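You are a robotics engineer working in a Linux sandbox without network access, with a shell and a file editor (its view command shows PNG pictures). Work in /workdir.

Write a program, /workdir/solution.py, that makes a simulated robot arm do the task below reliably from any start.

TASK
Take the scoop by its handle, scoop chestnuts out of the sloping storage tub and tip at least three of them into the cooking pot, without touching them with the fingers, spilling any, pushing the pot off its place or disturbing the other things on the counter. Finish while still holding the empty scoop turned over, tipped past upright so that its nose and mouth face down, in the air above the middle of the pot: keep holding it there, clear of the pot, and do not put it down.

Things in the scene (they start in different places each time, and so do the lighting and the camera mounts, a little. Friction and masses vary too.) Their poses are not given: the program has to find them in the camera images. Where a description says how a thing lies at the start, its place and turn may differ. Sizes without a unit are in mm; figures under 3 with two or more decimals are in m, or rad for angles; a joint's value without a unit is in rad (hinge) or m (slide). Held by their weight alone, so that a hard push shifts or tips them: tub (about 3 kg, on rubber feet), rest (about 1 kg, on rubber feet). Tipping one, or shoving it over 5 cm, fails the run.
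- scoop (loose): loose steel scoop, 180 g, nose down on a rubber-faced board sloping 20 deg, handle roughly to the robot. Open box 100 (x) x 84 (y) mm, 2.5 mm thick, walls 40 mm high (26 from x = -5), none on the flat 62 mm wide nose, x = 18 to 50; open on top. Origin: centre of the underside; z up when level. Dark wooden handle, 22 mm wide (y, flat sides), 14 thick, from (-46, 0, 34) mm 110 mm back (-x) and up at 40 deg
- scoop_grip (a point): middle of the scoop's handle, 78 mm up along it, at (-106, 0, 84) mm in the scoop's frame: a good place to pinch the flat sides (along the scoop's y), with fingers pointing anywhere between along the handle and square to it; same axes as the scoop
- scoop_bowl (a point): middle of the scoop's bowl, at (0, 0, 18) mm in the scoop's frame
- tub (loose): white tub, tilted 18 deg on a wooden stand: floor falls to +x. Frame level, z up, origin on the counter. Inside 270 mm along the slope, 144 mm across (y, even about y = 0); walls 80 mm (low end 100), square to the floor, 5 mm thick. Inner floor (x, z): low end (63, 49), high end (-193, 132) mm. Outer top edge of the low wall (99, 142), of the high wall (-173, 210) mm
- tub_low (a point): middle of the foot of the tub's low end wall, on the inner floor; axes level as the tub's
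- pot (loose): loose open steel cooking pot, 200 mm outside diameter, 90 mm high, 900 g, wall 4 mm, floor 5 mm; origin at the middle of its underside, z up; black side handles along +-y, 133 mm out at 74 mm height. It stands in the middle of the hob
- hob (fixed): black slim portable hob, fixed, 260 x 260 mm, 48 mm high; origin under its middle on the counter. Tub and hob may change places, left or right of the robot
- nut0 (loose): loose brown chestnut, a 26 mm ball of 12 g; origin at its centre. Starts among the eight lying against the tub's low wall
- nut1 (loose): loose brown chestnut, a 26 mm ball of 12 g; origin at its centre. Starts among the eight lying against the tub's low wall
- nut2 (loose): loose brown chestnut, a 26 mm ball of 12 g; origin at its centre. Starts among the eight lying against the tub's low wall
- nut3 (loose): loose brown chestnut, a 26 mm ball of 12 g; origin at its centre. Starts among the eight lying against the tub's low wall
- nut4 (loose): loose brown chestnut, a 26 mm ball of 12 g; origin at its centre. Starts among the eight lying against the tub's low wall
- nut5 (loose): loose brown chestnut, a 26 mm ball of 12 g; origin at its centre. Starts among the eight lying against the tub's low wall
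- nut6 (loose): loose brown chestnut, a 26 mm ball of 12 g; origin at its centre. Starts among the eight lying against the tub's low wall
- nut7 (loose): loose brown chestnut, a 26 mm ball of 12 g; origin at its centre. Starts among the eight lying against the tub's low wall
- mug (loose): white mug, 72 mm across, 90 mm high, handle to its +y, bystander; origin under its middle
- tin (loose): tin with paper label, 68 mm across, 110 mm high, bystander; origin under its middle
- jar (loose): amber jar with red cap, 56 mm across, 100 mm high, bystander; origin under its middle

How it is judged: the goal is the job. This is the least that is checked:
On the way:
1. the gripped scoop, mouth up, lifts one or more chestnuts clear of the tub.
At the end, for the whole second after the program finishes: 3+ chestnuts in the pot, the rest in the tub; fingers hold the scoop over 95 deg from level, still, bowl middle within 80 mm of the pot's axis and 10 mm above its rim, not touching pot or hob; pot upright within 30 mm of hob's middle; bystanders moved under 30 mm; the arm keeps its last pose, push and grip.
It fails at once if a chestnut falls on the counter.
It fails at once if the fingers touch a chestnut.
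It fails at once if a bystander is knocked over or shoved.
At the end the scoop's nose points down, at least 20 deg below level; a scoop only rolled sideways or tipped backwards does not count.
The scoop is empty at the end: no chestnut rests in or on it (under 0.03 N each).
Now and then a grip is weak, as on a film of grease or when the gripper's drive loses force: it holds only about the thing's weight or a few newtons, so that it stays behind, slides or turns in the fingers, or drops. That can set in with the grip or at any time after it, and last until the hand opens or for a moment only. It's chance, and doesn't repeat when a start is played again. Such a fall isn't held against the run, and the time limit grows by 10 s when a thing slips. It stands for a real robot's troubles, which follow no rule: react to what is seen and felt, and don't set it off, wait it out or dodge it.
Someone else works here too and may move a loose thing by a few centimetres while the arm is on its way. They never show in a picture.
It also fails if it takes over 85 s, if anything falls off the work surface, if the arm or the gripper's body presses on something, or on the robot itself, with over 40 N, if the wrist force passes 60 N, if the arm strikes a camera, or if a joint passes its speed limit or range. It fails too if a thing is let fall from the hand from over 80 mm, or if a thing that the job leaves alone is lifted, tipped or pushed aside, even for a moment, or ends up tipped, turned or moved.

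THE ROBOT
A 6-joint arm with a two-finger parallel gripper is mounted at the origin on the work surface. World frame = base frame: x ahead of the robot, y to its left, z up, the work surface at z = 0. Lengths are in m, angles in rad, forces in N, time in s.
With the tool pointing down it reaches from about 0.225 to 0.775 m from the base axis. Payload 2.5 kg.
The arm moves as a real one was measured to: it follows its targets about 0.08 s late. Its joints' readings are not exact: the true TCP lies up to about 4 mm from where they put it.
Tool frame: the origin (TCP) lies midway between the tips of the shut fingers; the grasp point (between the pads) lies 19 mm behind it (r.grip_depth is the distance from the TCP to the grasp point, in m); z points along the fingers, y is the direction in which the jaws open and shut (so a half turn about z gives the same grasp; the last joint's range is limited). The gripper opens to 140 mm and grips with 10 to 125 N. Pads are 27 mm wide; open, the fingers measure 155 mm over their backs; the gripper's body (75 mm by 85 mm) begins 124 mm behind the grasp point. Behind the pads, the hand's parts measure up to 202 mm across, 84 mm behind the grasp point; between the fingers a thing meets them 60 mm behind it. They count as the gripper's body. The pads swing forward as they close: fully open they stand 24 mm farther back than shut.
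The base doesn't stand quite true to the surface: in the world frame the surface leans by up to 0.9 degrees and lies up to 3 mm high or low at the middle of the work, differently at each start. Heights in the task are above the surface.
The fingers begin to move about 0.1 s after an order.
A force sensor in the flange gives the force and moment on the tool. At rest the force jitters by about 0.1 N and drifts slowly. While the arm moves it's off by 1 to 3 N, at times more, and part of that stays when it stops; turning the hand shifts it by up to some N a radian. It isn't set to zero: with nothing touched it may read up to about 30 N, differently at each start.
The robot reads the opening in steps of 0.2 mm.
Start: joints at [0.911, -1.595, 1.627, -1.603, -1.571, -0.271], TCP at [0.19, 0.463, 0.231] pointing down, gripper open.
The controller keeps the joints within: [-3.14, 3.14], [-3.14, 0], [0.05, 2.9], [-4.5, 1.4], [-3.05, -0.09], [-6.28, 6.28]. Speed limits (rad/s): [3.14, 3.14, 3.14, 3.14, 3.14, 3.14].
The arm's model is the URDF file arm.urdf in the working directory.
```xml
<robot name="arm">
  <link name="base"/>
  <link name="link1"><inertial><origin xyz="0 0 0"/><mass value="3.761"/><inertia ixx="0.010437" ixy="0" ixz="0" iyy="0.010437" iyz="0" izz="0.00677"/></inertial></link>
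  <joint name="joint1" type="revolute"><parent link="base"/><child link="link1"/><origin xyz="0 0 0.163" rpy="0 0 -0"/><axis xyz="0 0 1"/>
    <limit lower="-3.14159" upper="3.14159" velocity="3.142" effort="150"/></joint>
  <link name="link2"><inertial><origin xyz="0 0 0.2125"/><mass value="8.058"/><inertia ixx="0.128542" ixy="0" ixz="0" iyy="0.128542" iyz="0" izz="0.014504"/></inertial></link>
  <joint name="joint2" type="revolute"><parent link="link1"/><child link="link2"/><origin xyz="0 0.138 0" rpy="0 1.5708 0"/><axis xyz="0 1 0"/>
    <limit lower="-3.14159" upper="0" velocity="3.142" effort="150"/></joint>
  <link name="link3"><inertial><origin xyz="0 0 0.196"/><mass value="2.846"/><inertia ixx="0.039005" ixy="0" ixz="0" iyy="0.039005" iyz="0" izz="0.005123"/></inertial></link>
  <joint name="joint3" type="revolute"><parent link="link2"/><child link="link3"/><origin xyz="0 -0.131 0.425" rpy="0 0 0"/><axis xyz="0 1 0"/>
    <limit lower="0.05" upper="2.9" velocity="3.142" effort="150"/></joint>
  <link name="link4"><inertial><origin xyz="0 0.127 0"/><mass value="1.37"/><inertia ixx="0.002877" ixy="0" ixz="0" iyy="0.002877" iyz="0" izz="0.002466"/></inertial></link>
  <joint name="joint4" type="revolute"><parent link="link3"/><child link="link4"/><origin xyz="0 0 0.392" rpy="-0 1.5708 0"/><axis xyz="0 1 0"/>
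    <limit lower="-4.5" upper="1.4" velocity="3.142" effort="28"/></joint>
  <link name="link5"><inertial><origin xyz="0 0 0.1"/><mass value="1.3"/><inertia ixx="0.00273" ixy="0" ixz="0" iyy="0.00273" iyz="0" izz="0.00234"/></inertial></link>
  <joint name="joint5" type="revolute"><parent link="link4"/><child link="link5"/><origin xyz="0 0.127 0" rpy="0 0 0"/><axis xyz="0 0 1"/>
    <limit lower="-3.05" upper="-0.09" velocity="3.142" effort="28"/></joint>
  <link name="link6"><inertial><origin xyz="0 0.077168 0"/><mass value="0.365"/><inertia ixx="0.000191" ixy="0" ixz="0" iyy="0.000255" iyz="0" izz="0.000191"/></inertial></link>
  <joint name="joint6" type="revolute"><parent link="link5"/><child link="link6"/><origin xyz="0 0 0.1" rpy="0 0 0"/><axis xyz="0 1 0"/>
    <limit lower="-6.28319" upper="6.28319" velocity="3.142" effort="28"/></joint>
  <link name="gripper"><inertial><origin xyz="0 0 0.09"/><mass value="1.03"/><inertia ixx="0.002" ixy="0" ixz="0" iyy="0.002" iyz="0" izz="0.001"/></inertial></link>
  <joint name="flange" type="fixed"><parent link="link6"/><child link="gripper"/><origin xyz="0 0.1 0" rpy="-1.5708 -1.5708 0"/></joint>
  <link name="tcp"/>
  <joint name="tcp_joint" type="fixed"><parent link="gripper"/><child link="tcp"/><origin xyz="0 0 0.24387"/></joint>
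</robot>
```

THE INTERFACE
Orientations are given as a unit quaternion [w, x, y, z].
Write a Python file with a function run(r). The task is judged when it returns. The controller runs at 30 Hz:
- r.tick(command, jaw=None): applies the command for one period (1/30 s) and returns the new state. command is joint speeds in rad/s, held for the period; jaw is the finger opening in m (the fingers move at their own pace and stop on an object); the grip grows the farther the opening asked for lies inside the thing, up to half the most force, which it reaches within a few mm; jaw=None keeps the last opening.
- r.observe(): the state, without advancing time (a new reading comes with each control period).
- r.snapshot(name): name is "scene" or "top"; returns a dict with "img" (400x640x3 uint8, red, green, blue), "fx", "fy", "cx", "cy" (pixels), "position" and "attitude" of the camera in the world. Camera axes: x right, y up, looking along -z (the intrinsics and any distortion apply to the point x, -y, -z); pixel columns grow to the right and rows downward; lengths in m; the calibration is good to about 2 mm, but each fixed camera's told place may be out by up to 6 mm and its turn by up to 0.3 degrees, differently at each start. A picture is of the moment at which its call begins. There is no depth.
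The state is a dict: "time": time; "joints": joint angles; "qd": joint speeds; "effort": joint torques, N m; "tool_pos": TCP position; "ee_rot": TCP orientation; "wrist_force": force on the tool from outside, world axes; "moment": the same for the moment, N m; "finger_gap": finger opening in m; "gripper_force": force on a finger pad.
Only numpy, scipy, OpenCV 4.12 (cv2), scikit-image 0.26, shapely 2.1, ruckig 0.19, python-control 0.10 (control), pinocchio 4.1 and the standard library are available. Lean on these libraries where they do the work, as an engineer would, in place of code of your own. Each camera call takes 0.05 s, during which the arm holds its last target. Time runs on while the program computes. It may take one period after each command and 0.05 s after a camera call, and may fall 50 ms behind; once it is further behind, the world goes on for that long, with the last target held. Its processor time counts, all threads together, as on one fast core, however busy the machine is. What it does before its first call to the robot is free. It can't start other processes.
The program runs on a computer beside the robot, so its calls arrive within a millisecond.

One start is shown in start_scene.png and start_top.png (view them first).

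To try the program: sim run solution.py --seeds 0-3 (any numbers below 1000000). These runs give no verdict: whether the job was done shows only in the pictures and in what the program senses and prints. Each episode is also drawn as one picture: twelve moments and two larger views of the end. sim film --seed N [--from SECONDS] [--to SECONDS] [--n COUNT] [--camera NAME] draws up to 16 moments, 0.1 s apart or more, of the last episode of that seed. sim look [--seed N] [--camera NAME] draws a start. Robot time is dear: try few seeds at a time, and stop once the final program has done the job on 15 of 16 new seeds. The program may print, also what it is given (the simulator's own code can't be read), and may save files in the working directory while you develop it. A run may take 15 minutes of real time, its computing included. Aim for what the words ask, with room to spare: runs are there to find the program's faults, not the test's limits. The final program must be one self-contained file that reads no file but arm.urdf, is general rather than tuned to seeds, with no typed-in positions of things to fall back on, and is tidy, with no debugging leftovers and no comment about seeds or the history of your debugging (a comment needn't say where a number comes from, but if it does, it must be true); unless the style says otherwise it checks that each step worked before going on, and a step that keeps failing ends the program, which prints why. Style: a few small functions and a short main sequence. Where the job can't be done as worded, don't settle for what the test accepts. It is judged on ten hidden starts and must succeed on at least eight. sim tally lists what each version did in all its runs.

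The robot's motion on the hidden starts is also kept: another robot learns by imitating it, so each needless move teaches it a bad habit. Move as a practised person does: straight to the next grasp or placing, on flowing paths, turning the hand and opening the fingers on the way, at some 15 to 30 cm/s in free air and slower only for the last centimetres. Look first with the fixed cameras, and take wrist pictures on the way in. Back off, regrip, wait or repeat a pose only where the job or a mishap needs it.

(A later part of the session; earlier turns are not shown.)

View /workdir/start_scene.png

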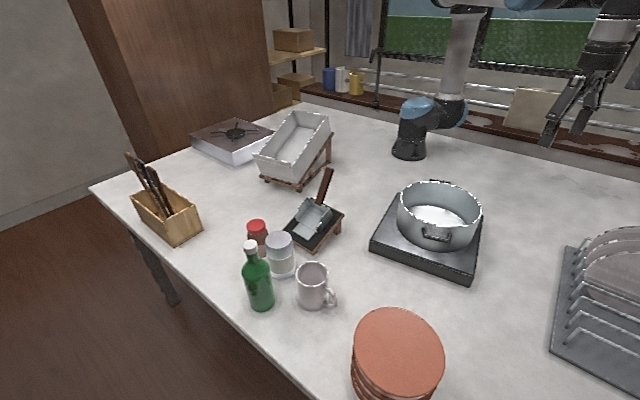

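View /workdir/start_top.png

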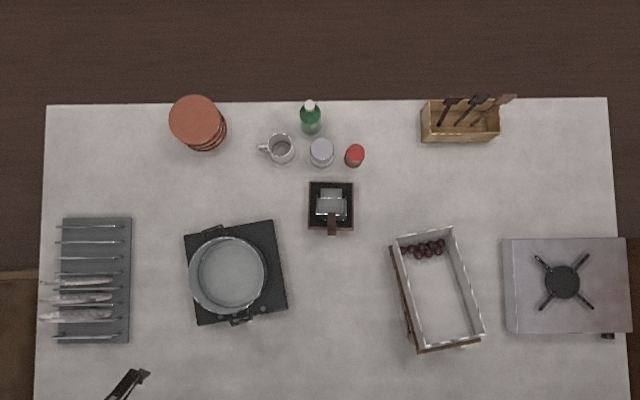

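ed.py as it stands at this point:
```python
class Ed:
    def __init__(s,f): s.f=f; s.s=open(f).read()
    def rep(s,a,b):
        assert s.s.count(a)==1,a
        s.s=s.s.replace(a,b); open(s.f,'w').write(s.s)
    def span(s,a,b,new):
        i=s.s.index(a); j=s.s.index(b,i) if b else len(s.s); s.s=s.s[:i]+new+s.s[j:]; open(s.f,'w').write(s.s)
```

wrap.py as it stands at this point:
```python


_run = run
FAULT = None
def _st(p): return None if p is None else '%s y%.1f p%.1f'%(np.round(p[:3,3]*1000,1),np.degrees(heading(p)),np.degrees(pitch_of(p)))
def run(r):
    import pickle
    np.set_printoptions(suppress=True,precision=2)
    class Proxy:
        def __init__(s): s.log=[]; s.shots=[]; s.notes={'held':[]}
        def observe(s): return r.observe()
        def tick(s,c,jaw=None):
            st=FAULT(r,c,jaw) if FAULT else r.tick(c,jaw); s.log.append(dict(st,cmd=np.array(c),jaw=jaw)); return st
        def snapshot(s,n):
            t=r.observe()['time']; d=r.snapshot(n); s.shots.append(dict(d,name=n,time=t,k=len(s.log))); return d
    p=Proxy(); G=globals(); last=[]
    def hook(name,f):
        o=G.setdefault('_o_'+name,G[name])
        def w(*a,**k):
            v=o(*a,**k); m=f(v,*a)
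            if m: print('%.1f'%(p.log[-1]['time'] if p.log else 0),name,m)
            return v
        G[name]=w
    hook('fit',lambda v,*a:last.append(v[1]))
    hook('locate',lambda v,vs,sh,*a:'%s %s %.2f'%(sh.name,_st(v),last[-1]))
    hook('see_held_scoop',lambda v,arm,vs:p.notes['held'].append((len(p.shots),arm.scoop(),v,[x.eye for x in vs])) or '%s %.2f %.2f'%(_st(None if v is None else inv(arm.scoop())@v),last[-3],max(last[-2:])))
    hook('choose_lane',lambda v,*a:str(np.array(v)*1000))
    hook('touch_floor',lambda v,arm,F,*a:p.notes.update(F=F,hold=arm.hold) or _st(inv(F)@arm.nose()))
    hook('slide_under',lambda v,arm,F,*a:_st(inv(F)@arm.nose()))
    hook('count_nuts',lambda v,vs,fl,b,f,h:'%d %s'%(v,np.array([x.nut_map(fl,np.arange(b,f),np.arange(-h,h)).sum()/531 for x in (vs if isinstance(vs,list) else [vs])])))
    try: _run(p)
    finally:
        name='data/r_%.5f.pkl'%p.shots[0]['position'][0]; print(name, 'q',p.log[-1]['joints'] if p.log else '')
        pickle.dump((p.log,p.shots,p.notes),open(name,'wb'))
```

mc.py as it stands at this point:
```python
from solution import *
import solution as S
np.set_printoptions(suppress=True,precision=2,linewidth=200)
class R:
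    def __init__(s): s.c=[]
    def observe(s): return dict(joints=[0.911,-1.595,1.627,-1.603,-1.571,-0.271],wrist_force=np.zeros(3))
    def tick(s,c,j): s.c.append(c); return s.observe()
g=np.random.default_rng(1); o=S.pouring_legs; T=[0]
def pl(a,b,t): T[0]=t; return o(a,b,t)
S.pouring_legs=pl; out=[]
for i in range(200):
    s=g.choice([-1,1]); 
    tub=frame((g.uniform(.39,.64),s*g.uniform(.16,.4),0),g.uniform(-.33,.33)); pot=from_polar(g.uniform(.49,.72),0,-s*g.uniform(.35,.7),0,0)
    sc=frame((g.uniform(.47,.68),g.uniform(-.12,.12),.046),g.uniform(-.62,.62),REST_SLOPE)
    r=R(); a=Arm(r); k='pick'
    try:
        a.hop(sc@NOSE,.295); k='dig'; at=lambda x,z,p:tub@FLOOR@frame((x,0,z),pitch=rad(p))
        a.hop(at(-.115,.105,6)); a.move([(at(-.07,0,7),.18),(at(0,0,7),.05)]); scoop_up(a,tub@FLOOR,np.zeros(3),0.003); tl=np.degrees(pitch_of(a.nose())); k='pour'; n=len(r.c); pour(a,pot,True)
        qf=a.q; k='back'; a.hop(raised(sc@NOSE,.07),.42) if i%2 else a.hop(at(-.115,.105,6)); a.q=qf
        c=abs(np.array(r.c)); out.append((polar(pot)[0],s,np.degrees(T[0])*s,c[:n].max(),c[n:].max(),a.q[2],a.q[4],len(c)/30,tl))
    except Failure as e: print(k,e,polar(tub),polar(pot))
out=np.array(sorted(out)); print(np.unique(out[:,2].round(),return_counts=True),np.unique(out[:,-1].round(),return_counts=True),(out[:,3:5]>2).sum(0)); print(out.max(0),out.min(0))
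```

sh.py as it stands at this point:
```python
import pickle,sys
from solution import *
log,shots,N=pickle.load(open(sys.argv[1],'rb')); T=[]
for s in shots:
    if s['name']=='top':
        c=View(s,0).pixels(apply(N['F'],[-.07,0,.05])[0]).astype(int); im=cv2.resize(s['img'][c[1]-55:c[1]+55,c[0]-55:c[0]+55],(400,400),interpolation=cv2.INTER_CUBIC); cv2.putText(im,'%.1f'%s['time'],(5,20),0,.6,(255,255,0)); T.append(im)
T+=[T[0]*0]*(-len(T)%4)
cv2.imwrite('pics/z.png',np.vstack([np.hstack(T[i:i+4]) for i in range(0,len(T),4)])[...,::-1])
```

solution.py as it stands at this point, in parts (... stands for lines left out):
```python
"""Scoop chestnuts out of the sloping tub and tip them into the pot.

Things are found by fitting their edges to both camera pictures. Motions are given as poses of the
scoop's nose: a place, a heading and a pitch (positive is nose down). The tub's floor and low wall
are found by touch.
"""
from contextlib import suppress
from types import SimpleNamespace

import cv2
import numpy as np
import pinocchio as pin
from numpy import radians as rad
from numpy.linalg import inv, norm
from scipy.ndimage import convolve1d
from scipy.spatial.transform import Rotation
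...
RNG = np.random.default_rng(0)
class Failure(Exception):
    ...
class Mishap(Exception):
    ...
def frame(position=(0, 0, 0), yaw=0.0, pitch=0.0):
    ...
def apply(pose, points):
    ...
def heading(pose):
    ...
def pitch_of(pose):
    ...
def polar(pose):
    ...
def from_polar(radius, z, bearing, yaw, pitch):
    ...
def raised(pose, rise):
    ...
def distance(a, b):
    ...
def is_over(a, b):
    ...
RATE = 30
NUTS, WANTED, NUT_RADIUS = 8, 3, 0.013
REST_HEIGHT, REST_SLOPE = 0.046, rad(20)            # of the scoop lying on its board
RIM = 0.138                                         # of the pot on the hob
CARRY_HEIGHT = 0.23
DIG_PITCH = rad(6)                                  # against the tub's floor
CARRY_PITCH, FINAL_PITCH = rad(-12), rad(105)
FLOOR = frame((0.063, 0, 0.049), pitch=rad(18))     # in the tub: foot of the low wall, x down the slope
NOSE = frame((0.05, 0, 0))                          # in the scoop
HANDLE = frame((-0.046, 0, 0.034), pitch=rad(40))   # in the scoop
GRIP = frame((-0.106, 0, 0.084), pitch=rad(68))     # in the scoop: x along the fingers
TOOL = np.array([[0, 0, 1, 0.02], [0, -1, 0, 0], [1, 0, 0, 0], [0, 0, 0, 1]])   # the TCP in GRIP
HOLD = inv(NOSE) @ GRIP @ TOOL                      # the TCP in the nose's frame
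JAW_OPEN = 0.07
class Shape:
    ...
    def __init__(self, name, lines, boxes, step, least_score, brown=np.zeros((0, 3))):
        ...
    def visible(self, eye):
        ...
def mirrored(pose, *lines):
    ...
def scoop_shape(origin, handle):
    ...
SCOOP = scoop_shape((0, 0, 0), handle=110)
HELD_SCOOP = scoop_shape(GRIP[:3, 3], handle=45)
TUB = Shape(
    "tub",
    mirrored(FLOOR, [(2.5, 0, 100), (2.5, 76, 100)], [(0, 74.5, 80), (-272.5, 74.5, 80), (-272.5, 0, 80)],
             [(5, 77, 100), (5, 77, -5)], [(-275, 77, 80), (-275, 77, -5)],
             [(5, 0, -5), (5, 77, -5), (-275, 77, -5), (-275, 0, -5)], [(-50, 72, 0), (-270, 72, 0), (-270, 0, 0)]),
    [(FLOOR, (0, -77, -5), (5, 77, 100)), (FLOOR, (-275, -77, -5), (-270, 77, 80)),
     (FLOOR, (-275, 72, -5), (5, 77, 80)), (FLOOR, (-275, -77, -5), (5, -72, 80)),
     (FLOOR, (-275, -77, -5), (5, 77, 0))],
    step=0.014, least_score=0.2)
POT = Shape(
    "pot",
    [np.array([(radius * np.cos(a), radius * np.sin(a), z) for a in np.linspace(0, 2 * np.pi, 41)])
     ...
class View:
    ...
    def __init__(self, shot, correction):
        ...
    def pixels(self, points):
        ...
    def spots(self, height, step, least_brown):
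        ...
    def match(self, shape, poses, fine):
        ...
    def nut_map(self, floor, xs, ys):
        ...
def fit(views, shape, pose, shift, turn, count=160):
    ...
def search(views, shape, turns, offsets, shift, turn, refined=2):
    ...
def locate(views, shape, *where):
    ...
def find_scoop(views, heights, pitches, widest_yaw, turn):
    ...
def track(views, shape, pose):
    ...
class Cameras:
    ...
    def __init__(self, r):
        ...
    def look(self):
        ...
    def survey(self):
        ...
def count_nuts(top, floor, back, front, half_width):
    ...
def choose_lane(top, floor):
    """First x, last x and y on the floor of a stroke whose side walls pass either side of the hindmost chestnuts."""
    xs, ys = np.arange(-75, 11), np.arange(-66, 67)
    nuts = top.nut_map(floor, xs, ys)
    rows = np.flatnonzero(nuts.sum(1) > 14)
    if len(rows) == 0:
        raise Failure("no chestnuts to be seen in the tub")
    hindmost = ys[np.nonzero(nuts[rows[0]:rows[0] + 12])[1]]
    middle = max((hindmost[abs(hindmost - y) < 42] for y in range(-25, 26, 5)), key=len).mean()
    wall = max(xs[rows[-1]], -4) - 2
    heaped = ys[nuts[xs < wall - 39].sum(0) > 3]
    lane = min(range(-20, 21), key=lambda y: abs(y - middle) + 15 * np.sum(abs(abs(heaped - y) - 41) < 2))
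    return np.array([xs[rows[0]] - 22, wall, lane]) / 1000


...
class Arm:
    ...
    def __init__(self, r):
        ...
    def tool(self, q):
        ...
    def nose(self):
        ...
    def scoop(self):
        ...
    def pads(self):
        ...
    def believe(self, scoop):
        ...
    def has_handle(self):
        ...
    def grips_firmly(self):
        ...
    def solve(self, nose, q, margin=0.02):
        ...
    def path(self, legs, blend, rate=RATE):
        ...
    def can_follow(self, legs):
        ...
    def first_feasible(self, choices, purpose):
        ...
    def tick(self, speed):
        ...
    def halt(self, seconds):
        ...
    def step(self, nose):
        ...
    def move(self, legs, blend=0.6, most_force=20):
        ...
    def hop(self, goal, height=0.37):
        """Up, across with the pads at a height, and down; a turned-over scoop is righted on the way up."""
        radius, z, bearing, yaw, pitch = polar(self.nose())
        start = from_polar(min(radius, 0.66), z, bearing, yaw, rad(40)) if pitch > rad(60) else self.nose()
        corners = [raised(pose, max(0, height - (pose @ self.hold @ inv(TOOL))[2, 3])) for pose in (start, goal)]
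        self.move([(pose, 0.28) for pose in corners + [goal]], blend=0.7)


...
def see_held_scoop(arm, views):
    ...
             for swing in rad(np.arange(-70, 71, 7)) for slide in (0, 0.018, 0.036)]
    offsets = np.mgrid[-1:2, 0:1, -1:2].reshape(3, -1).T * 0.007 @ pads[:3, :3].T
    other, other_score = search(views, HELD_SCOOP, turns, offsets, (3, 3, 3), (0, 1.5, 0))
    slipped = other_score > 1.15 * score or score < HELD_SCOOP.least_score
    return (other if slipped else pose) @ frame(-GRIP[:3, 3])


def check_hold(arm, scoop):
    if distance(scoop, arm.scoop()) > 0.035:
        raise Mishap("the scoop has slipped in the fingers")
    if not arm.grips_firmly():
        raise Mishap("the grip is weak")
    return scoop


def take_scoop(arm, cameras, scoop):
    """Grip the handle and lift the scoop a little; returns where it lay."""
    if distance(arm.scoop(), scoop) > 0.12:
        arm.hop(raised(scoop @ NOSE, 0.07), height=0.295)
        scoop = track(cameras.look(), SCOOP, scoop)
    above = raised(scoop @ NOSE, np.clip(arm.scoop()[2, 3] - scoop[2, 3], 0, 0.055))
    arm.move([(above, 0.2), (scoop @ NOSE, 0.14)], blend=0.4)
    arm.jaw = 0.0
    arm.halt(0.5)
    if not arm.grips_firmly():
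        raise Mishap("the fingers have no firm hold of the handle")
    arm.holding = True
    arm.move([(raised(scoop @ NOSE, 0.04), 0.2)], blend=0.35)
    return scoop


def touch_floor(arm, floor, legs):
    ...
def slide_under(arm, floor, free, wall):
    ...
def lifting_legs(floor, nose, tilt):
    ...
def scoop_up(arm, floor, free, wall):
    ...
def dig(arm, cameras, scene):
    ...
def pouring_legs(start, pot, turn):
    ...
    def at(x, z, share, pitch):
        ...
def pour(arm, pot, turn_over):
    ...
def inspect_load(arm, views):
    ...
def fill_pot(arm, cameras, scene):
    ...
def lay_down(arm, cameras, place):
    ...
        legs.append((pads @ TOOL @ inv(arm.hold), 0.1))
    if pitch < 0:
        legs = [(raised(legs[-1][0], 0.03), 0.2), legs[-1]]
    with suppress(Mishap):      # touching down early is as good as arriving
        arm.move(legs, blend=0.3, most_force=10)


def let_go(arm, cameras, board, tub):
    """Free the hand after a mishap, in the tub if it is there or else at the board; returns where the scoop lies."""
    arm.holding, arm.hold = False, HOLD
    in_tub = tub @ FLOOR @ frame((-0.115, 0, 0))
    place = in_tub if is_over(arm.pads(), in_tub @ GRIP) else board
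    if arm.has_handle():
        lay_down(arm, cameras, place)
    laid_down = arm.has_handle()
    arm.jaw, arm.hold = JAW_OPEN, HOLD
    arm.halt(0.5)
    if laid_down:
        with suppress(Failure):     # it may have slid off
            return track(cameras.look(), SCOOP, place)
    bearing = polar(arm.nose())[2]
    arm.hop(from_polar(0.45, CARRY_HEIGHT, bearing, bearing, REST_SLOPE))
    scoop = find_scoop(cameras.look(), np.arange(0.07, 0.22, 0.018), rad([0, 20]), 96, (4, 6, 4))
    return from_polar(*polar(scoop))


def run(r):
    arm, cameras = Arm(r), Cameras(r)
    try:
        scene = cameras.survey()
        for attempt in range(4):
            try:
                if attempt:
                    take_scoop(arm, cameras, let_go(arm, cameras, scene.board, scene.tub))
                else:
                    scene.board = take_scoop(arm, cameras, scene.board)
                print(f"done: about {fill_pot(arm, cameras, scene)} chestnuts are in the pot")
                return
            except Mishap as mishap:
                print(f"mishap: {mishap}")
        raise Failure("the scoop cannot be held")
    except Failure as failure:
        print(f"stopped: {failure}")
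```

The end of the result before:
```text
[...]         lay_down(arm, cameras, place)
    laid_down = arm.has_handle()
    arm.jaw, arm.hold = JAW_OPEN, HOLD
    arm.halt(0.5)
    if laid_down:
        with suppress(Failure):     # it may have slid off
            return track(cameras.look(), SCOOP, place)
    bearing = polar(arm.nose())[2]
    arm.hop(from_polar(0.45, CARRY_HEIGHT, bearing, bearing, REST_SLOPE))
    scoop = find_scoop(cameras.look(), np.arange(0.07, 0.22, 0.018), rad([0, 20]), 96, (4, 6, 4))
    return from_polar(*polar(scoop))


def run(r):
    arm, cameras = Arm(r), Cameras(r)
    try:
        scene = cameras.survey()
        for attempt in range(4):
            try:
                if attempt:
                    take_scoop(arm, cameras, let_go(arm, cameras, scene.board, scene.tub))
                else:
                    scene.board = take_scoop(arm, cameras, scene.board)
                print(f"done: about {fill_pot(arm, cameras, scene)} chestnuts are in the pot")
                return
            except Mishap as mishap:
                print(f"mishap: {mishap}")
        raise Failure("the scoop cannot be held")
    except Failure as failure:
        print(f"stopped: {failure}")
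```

```bash
cd /workdir; python - <<'E'
from ed import Ed
e=Ed('solution.py')
e.rep("The tub's floor and low wall\nare found by touch.","The tub's floor is found by\ntouch, and the stroke gives way when the chestnuts resist.")
e.rep("range(-20, 21)","range(-22, 23)")
e.rep('''def take_scoop(arm, cameras, scoop):
    """Grip the handle and lift the scoop a little; returns where it lay."""''','''def take_scoop(arm, cameras, scene, scoop):
    """Grip the handle and lift the scoop a little."""''')
e.rep("    above = raised(","    if is_over(scoop, scene.board):\n        scene.board = scoop\n    above = raised(")
e.rep("blend=0.35)\n    return scoop\n","blend=0.35)\n")
e.rep('''                if attempt:
                    take_scoop(arm, cameras, let_go(arm, cameras, scene.board, scene.tub))
                else:
                    scene.board = take_scoop(arm, cameras, scene.board)
                print(f"done: about {fill_pot(arm, cameras, scene)} chestnuts are in the pot")
''','''                scoop = let_go(arm, cameras, scene) if attempt else scene.board
                take_scoop(arm, cameras, scene, scoop)
                delivered = fill_pot(arm, cameras, scene)
                print(f"done: about {delivered} chestnuts are in the pot")
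''')
e.rep("def let_go(arm, cameras, board, tub):","def let_go(arm, cameras, scene):"); e.rep("in_tub = tub @","in_tub = scene.tub @"); e.rep("else board\n","else scene.board\n")
e.rep("def check_hold(arm, scoop):\n","def check_hold(arm, scoop):\n    \"\"\"The seen pose of the scoop, provided that it is still held firmly and as it was taken.\"\"\"\n")
w=Ed('wrap.py'); w.rep("def run(r):","def run(r):")
E
sim run solution.py --seeds 100-107
```

```text
seed 100: ran (22.4 s, 0.5 s of it while the program computed)
  peaks (forces smoothed over 0.04 s; joint_speed as a share of its limit): {'wrist_N': 8.31, 'joint_speed': 0.55}
  printed:
    stopped: the way leads out of the arm's reach
seed 101: ran (22.56 s, 0.53 s of it while the program computed)
  peaks (forces smoothed over 0.04 s; joint_speed as a share of its limit): {'wrist_N': 10.63, 'joint_speed': 0.29}
  printed:
    done: about 3 chestnuts are in the pot
seed 102: ran (23.43 s, 0.53 s of it while the program computed)
  peaks (forces smoothed over 0.04 s; joint_speed as a share of its limit): {'wrist_N': 8.62, 'joint_speed': 0.44}
  printed:
    done: about 4 chestnuts are in the pot
seed 103: ran (22.82 s, 0.55 s of it while the program computed)
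  peaks (forces smoothed over 0.04 s; joint_speed as a share of its limit): {'wrist_N': 11.34, 'joint_speed': 0.39}
  printed:
    done: about 4 chestnuts are in the pot
seed 104: ran (23.45 s, 0.45 s of it while the program computed)
  peaks (forces smoothed over 0.04 s; joint_speed as a share of its limit): {'wrist_N': 8.15, 'joint_speed': 0.44}
  printed:
    done: about 4 chestnuts are in the pot
seed 105: ran (22.82 s, 0.45 s of it while the program computed)
  peaks (forces smoothed over 0.04 s; joint_speed as a share of its limit): {'wrist_N': 5.8, 'joint_speed': 0.38}
  printed:
    done: about 4 chestnuts are in the pot
seed 106: ran (23.13 s, 0.43 s of it while the program computed)
  peaks (forces smoothed over 0.04 s; joint_speed as a share of its limit): {'wrist_N': 6.45, 'joint_speed': 0.39}
  printed:
    done: about 4 chestnuts are in the pot
seed 107: ran (22.24 s, 0.51 s of it while the program computed)
  peaks (forces smoothed over 0.04 s; joint_speed as a share of its limit): {'wrist_N': 7.63, 'joint_speed': 0.38}
  printed:
    done: about 4 chestnuts are in the pot
seed 100 drawn, picture: /workdir/pics/film_42_100.png
seed 101 drawn, picture: /workdir/pics/film_42_101.png
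seed 102 drawn, picture: /workdir/pics/film_42_102.png
seed 103 drawn, picture: /workdir/pics/film_42_103.png
seed 104 drawn, picture: /workdir/pics/film_42_104.png
seed 105 drawn, picture: /workdir/pics/film_42_105.png
seed 106 drawn, picture: /workdir/pics/film_42_106.png
seed 107 drawn, picture: /workdir/pics/film_42_107.png
8 run
```

View /workdir/pics/film_42_100.png

```bash
cd /workdir; sim film --seed 100 --from 12 --to 22 --n 16; sim film --seed 101 --from 14 --to 22 --n 4 --camera top; sim tally | tail -4; python -c "
import cv2,glob
for f in glob.glob('pics/part_10*'): print(f,cv2.imread(f).shape)"
```

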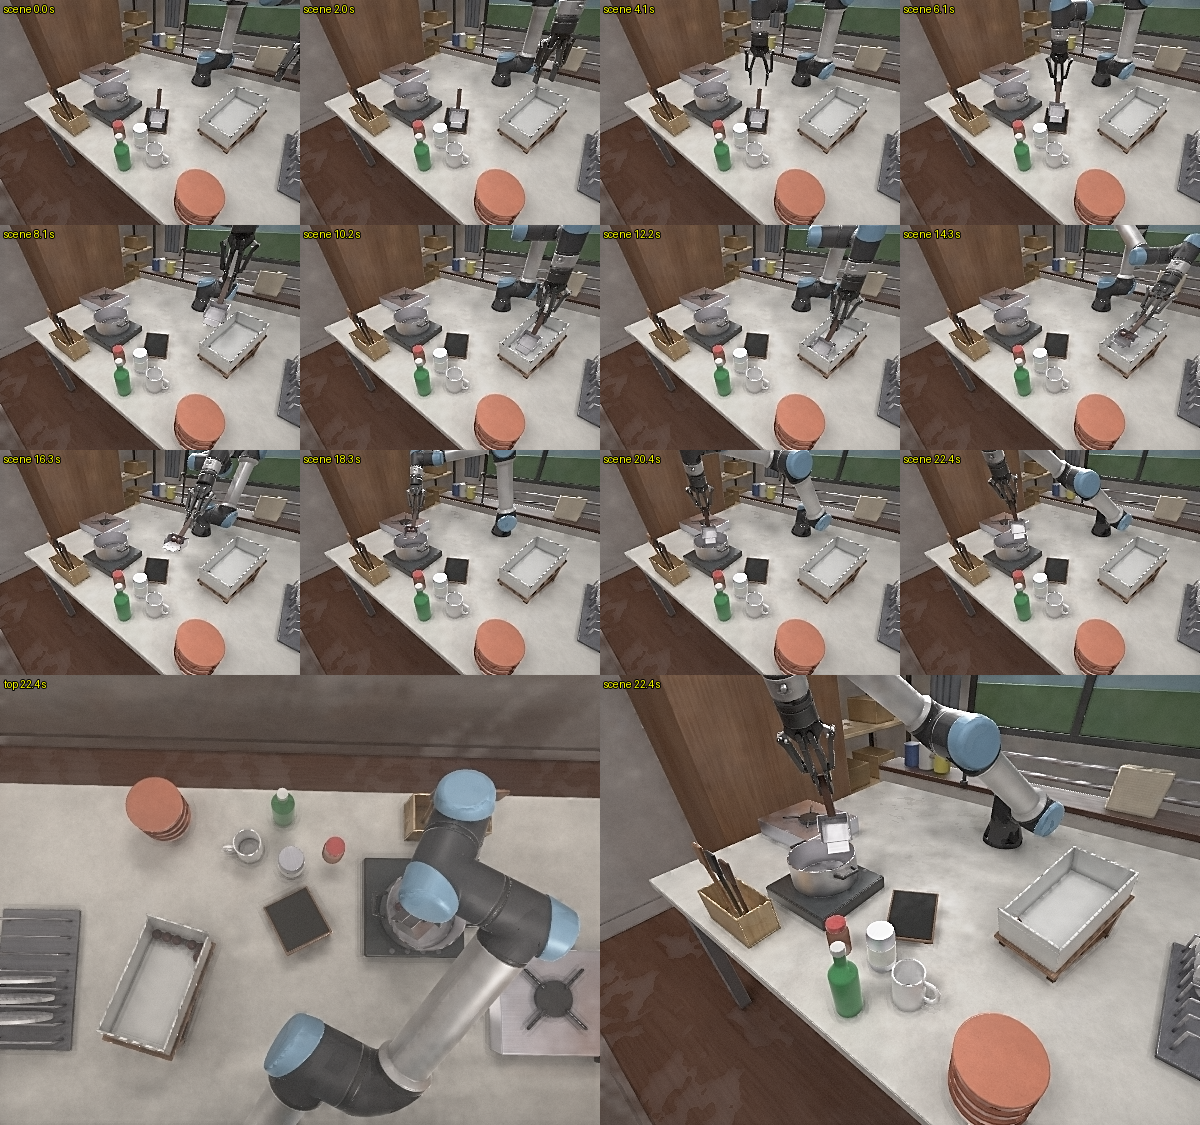

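```text
picture: /workdir/pics/part_1_100.png
picture: /workdir/pics/part_2_101.png
version 7, dev.py: 4 runs, on seeds 0-3; peak wrist force 14 N, highest fall 42 mm, largest shift of a thing to be left alone 0 mm
version 8, dev.py: 3 runs, on seeds 0-2; peak wrist force 18 N, highest fall 115 mm, largest shift of a thing to be left alone 0 mm
version 9, dev.py: 2 runs, on seeds 1-2; peak wrist force 9 N, highest fall 37 mm, largest shift of a thing to be left alone 0 mm
version 10, solution.py as it stands: 8 runs, on seeds 100-107; peak wrist force 11 N, highest fall 52 mm, largest shift of a thing to be left alone 0 mm
```

```bash
cd /workdir; python - <<'E'
from ed import Ed
e=Ed('solution.py')
e.rep("yaw, rad(40)) if pitch > rad(60) else","yaw, 0.4 * pitch) if pitch > rad(40) else"); e.rep("a turned-over scoop is righted","a tipped scoop is righted")
w=Ed('wrap.py'); w.span("    hook('count_nuts'","    try: _run","    hook('count_nuts',lambda v,x,fl,b,f,h:'%d %.2f'%(v,x.nut_map(fl,np.arange(b,f),np.arange(-h,h)).sum()/531))\n")
m=Ed('mc.py'); m.rep("pour(a,pot,True)","pour(a,pot,i%4<2)"); m.rep("range(200)","range(300)"); m.rep("uniform(.49,.72)","uniform(.47,.75)")
E
OMP_NUM_THREADS=1 python mc.py; rm data/r_*; cat solution.py wrap.py > dev.py; sim run dev.py --seeds 100-101; mkdir -p f; cp data/r_* f/
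cat > tc.py <<'E'
from solution import *
import pickle,glob,sys
T=[]
for f in sys.argv[1:]:
    log,shots,N=pickle.load(open(f,'rb'))
    for k,exp,got,eyes in N['held']:
        if got is None or pitch_of(got)>-.1 or pitch_of(exp)>-.1: continue
        s=shots[k-2]; v=View(s,eyes[0]-s['position']); xs,ys=np.arange(55,-60,-1),np.arange(55,-55,-1)
        x,y=np.meshgrid(xs/1e3,ys/1e3,indexing='ij'); px=v.pixels(apply(got,np.dstack([x,y,0*x+.013])))
        im=cv2.resize(cv2.remap(s['img'],px,None,cv2.INTER_CUBIC),None,fx=3,fy=3); m=cv2.resize(v.nut_map(got,xs,ys).astype(np.uint8),None,fx=3,fy=3)
        cv2.drawContours(im,cv2.findContours(m,cv2.RETR_LIST,1)[0],-1,(0,255,0),1); e=apply(inv(got),v.eye)[0]
        cv2.putText(im,'%s %.2f'%(f[:11],v.nut_map(got,np.arange(-46,25),np.arange(-40,40)).sum()/531*e[2]/norm(e)),(5,20),0,.6,(255,255,0)); T.append(im)
T+=[T[0]*0]*(-len(T)%6)
cv2.imwrite('pics/z.png',np.vstack([np.hstack(T[i:i+6]) for i in range(0,len(T),6)])[...,::-1])
E
python tc.py f/* a/r_0.51755.pkl c/* d/* b/r_0.55101.pkl e/*
```

View /workdir/pics/z.png

```text
(array([ 90.,  95., 100., 110., 120.]), array([218,  22,  22,  23,  15])) (array([-15., -12.]), array([293,   7])) [ 0 54]
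[  0.75   1.   120.     1.94   2.4    1.62  -0.43  25.7  -12.  ] [  0.47  -1.    90.     0.74   0.75   0.44  -2.96  18.57 -15.  ]
seed 100: ran (37.19 s, 0.62 s of it while the program computed)
  peaks (forces smoothed over 0.04 s; joint_speed as a share of its limit): {'wrist_N': 11.68, 'joint_speed': 0.42}
  printed:
    0.0 locate tub [497.3 314.   -3.1] y-15.2 p-0.0 0.45
    0.0 locate pot [ 642.9 -307.     0. ] y-0.0 p-0.0 0.38
    3.9 locate scoop [613.2  10.2  45.9] y27.9 p20.0 0.55
    6.0 see_held_scoop [ 0.  -3.4  5.5] y0.0 p3.2 0.58 0.59
    6.0 locate tub [497.2 314.2  -3.1] y-15.2 p-0.0 0.43
    6.0 count_nuts 0 0.00
    8.9 locate tub [497.6 313.7  -3.1] y-15.2 p-0.0 0.36
    8.9 see_held_scoop [ 8.1 -3.   5.1] y-0.0 p-2.1 0.51 0.51
    8.9 choose_lane [-62.  -5. -12.]
    10.3 touch_floor [-62. -12.   7.] y-0.0 p6.0
    11.7 slide_under [-14.7 -12.    7. ] y-0.0 p6.0
    14.6 see_held_scoop [ 4.5 -4.3 -3.3] y0.0 p2.7 0.47 0.47
    14.6 count_nuts 1 1.65
    14.6 locate pot [ 644.4 -307.     0. ] y-0.0 p-0.0 0.37
    23.5 locate tub [497.3 313.8  -3.1] y-15.2 p-0.0 0.36
    23.5 see_held_scoop [ 3.1 -4.2 -0.9] y-0.0 p1.7 0.52 0.52
    23.5 choose_lane [-36.   3.  22.]
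    25.1 touch_floor [-36.   22.    6.4] y-0.0 p6.0
    26.1 slide_under [-5.2 22.   6.3] y-0.0 p6.0
    29.0 see_held_scoop [ 0.3 -4.  -7.4] y0.0 p3.4 0.49 0.49
    29.0 count_nuts 2 2.03
    29.0 locate pot [ 644.1 -307.     0. ] y-0.0 p-0.0 0.36
    35.7 see_held_scoop [-8.9  3.7 -9.7] y0.0 p2.4 0.40 0.39
    35.7 count_nuts 1 0.82
    done: about 3 chestnuts are in the pot
    data/r_0.54924.pkl q [-0.07 -0.68  0.66 -0.55 -2.8  -0.55]
seed 101: ran (22.62 s, 0.52 s of it while the program computed)
  peaks (forces smoothed over 0.04 s; joint_speed as a share of its limit): {'wrist_N': 10.9, 'joint_speed': 0.29}
  printed:
    0.0 locate tub [ 621.7 -140.4    0.7] y2.2 p-0.0 0.45
    0.0 locate pot [476.2 377.3  -0. ] y-0.0 p-0.0 0.43
    3.5 locate scoop [535.2 136.3  45.3] y4.5 p19.9 0.59
    5.6 see_held_scoop [ 1.7 -1.7  2. ] y0.0 p1.6 0.67 0.67
    5.6 locate tub [ 621.7 -140.5    0.7] y2.2 p-0.0 0.46
    5.6 count_nuts 0 0.00
    8.3 locate tub [ 622.2 -139.6    0.7] y1.8 p-0.0 0.39
    8.3 see_held_scoop [ 0.6  1.8 -1.2] y0.0 p1.8 0.49 0.50
    8.3 choose_lane [-62.   5. -17.]
    10.3 touch_floor [-62.  -17.   -1.4] y0.0 p6.0
    11.8 slide_under [ -3.5 -16.9  -1.5] y0.0 p6.0
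    14.8 see_held_scoop [ 2.7 -0.1 -1.3] y-0.0 p-1.7 0.59 0.59
    14.8 count_nuts 5 4.83
    14.8 locate pot [476.5 377.2  -0. ] y-0.0 p-0.0 0.44
    21.2 see_held_scoop [-6.3  1.9 -0.1] y0.0 p-1.0 0.59 0.59
    21.2 count_nuts 0 0.45
    done: about 5 chestnuts are in the pot
    data/r_0.52469.pkl q [-0.11 -0.74  0.79 -0.22 -0.79  0.12]
seed 100 drawn, picture: /workdir/pics/film_44_100.png
seed 101 drawn, picture: /workdir/pics/film_44_101.png
2 run
```

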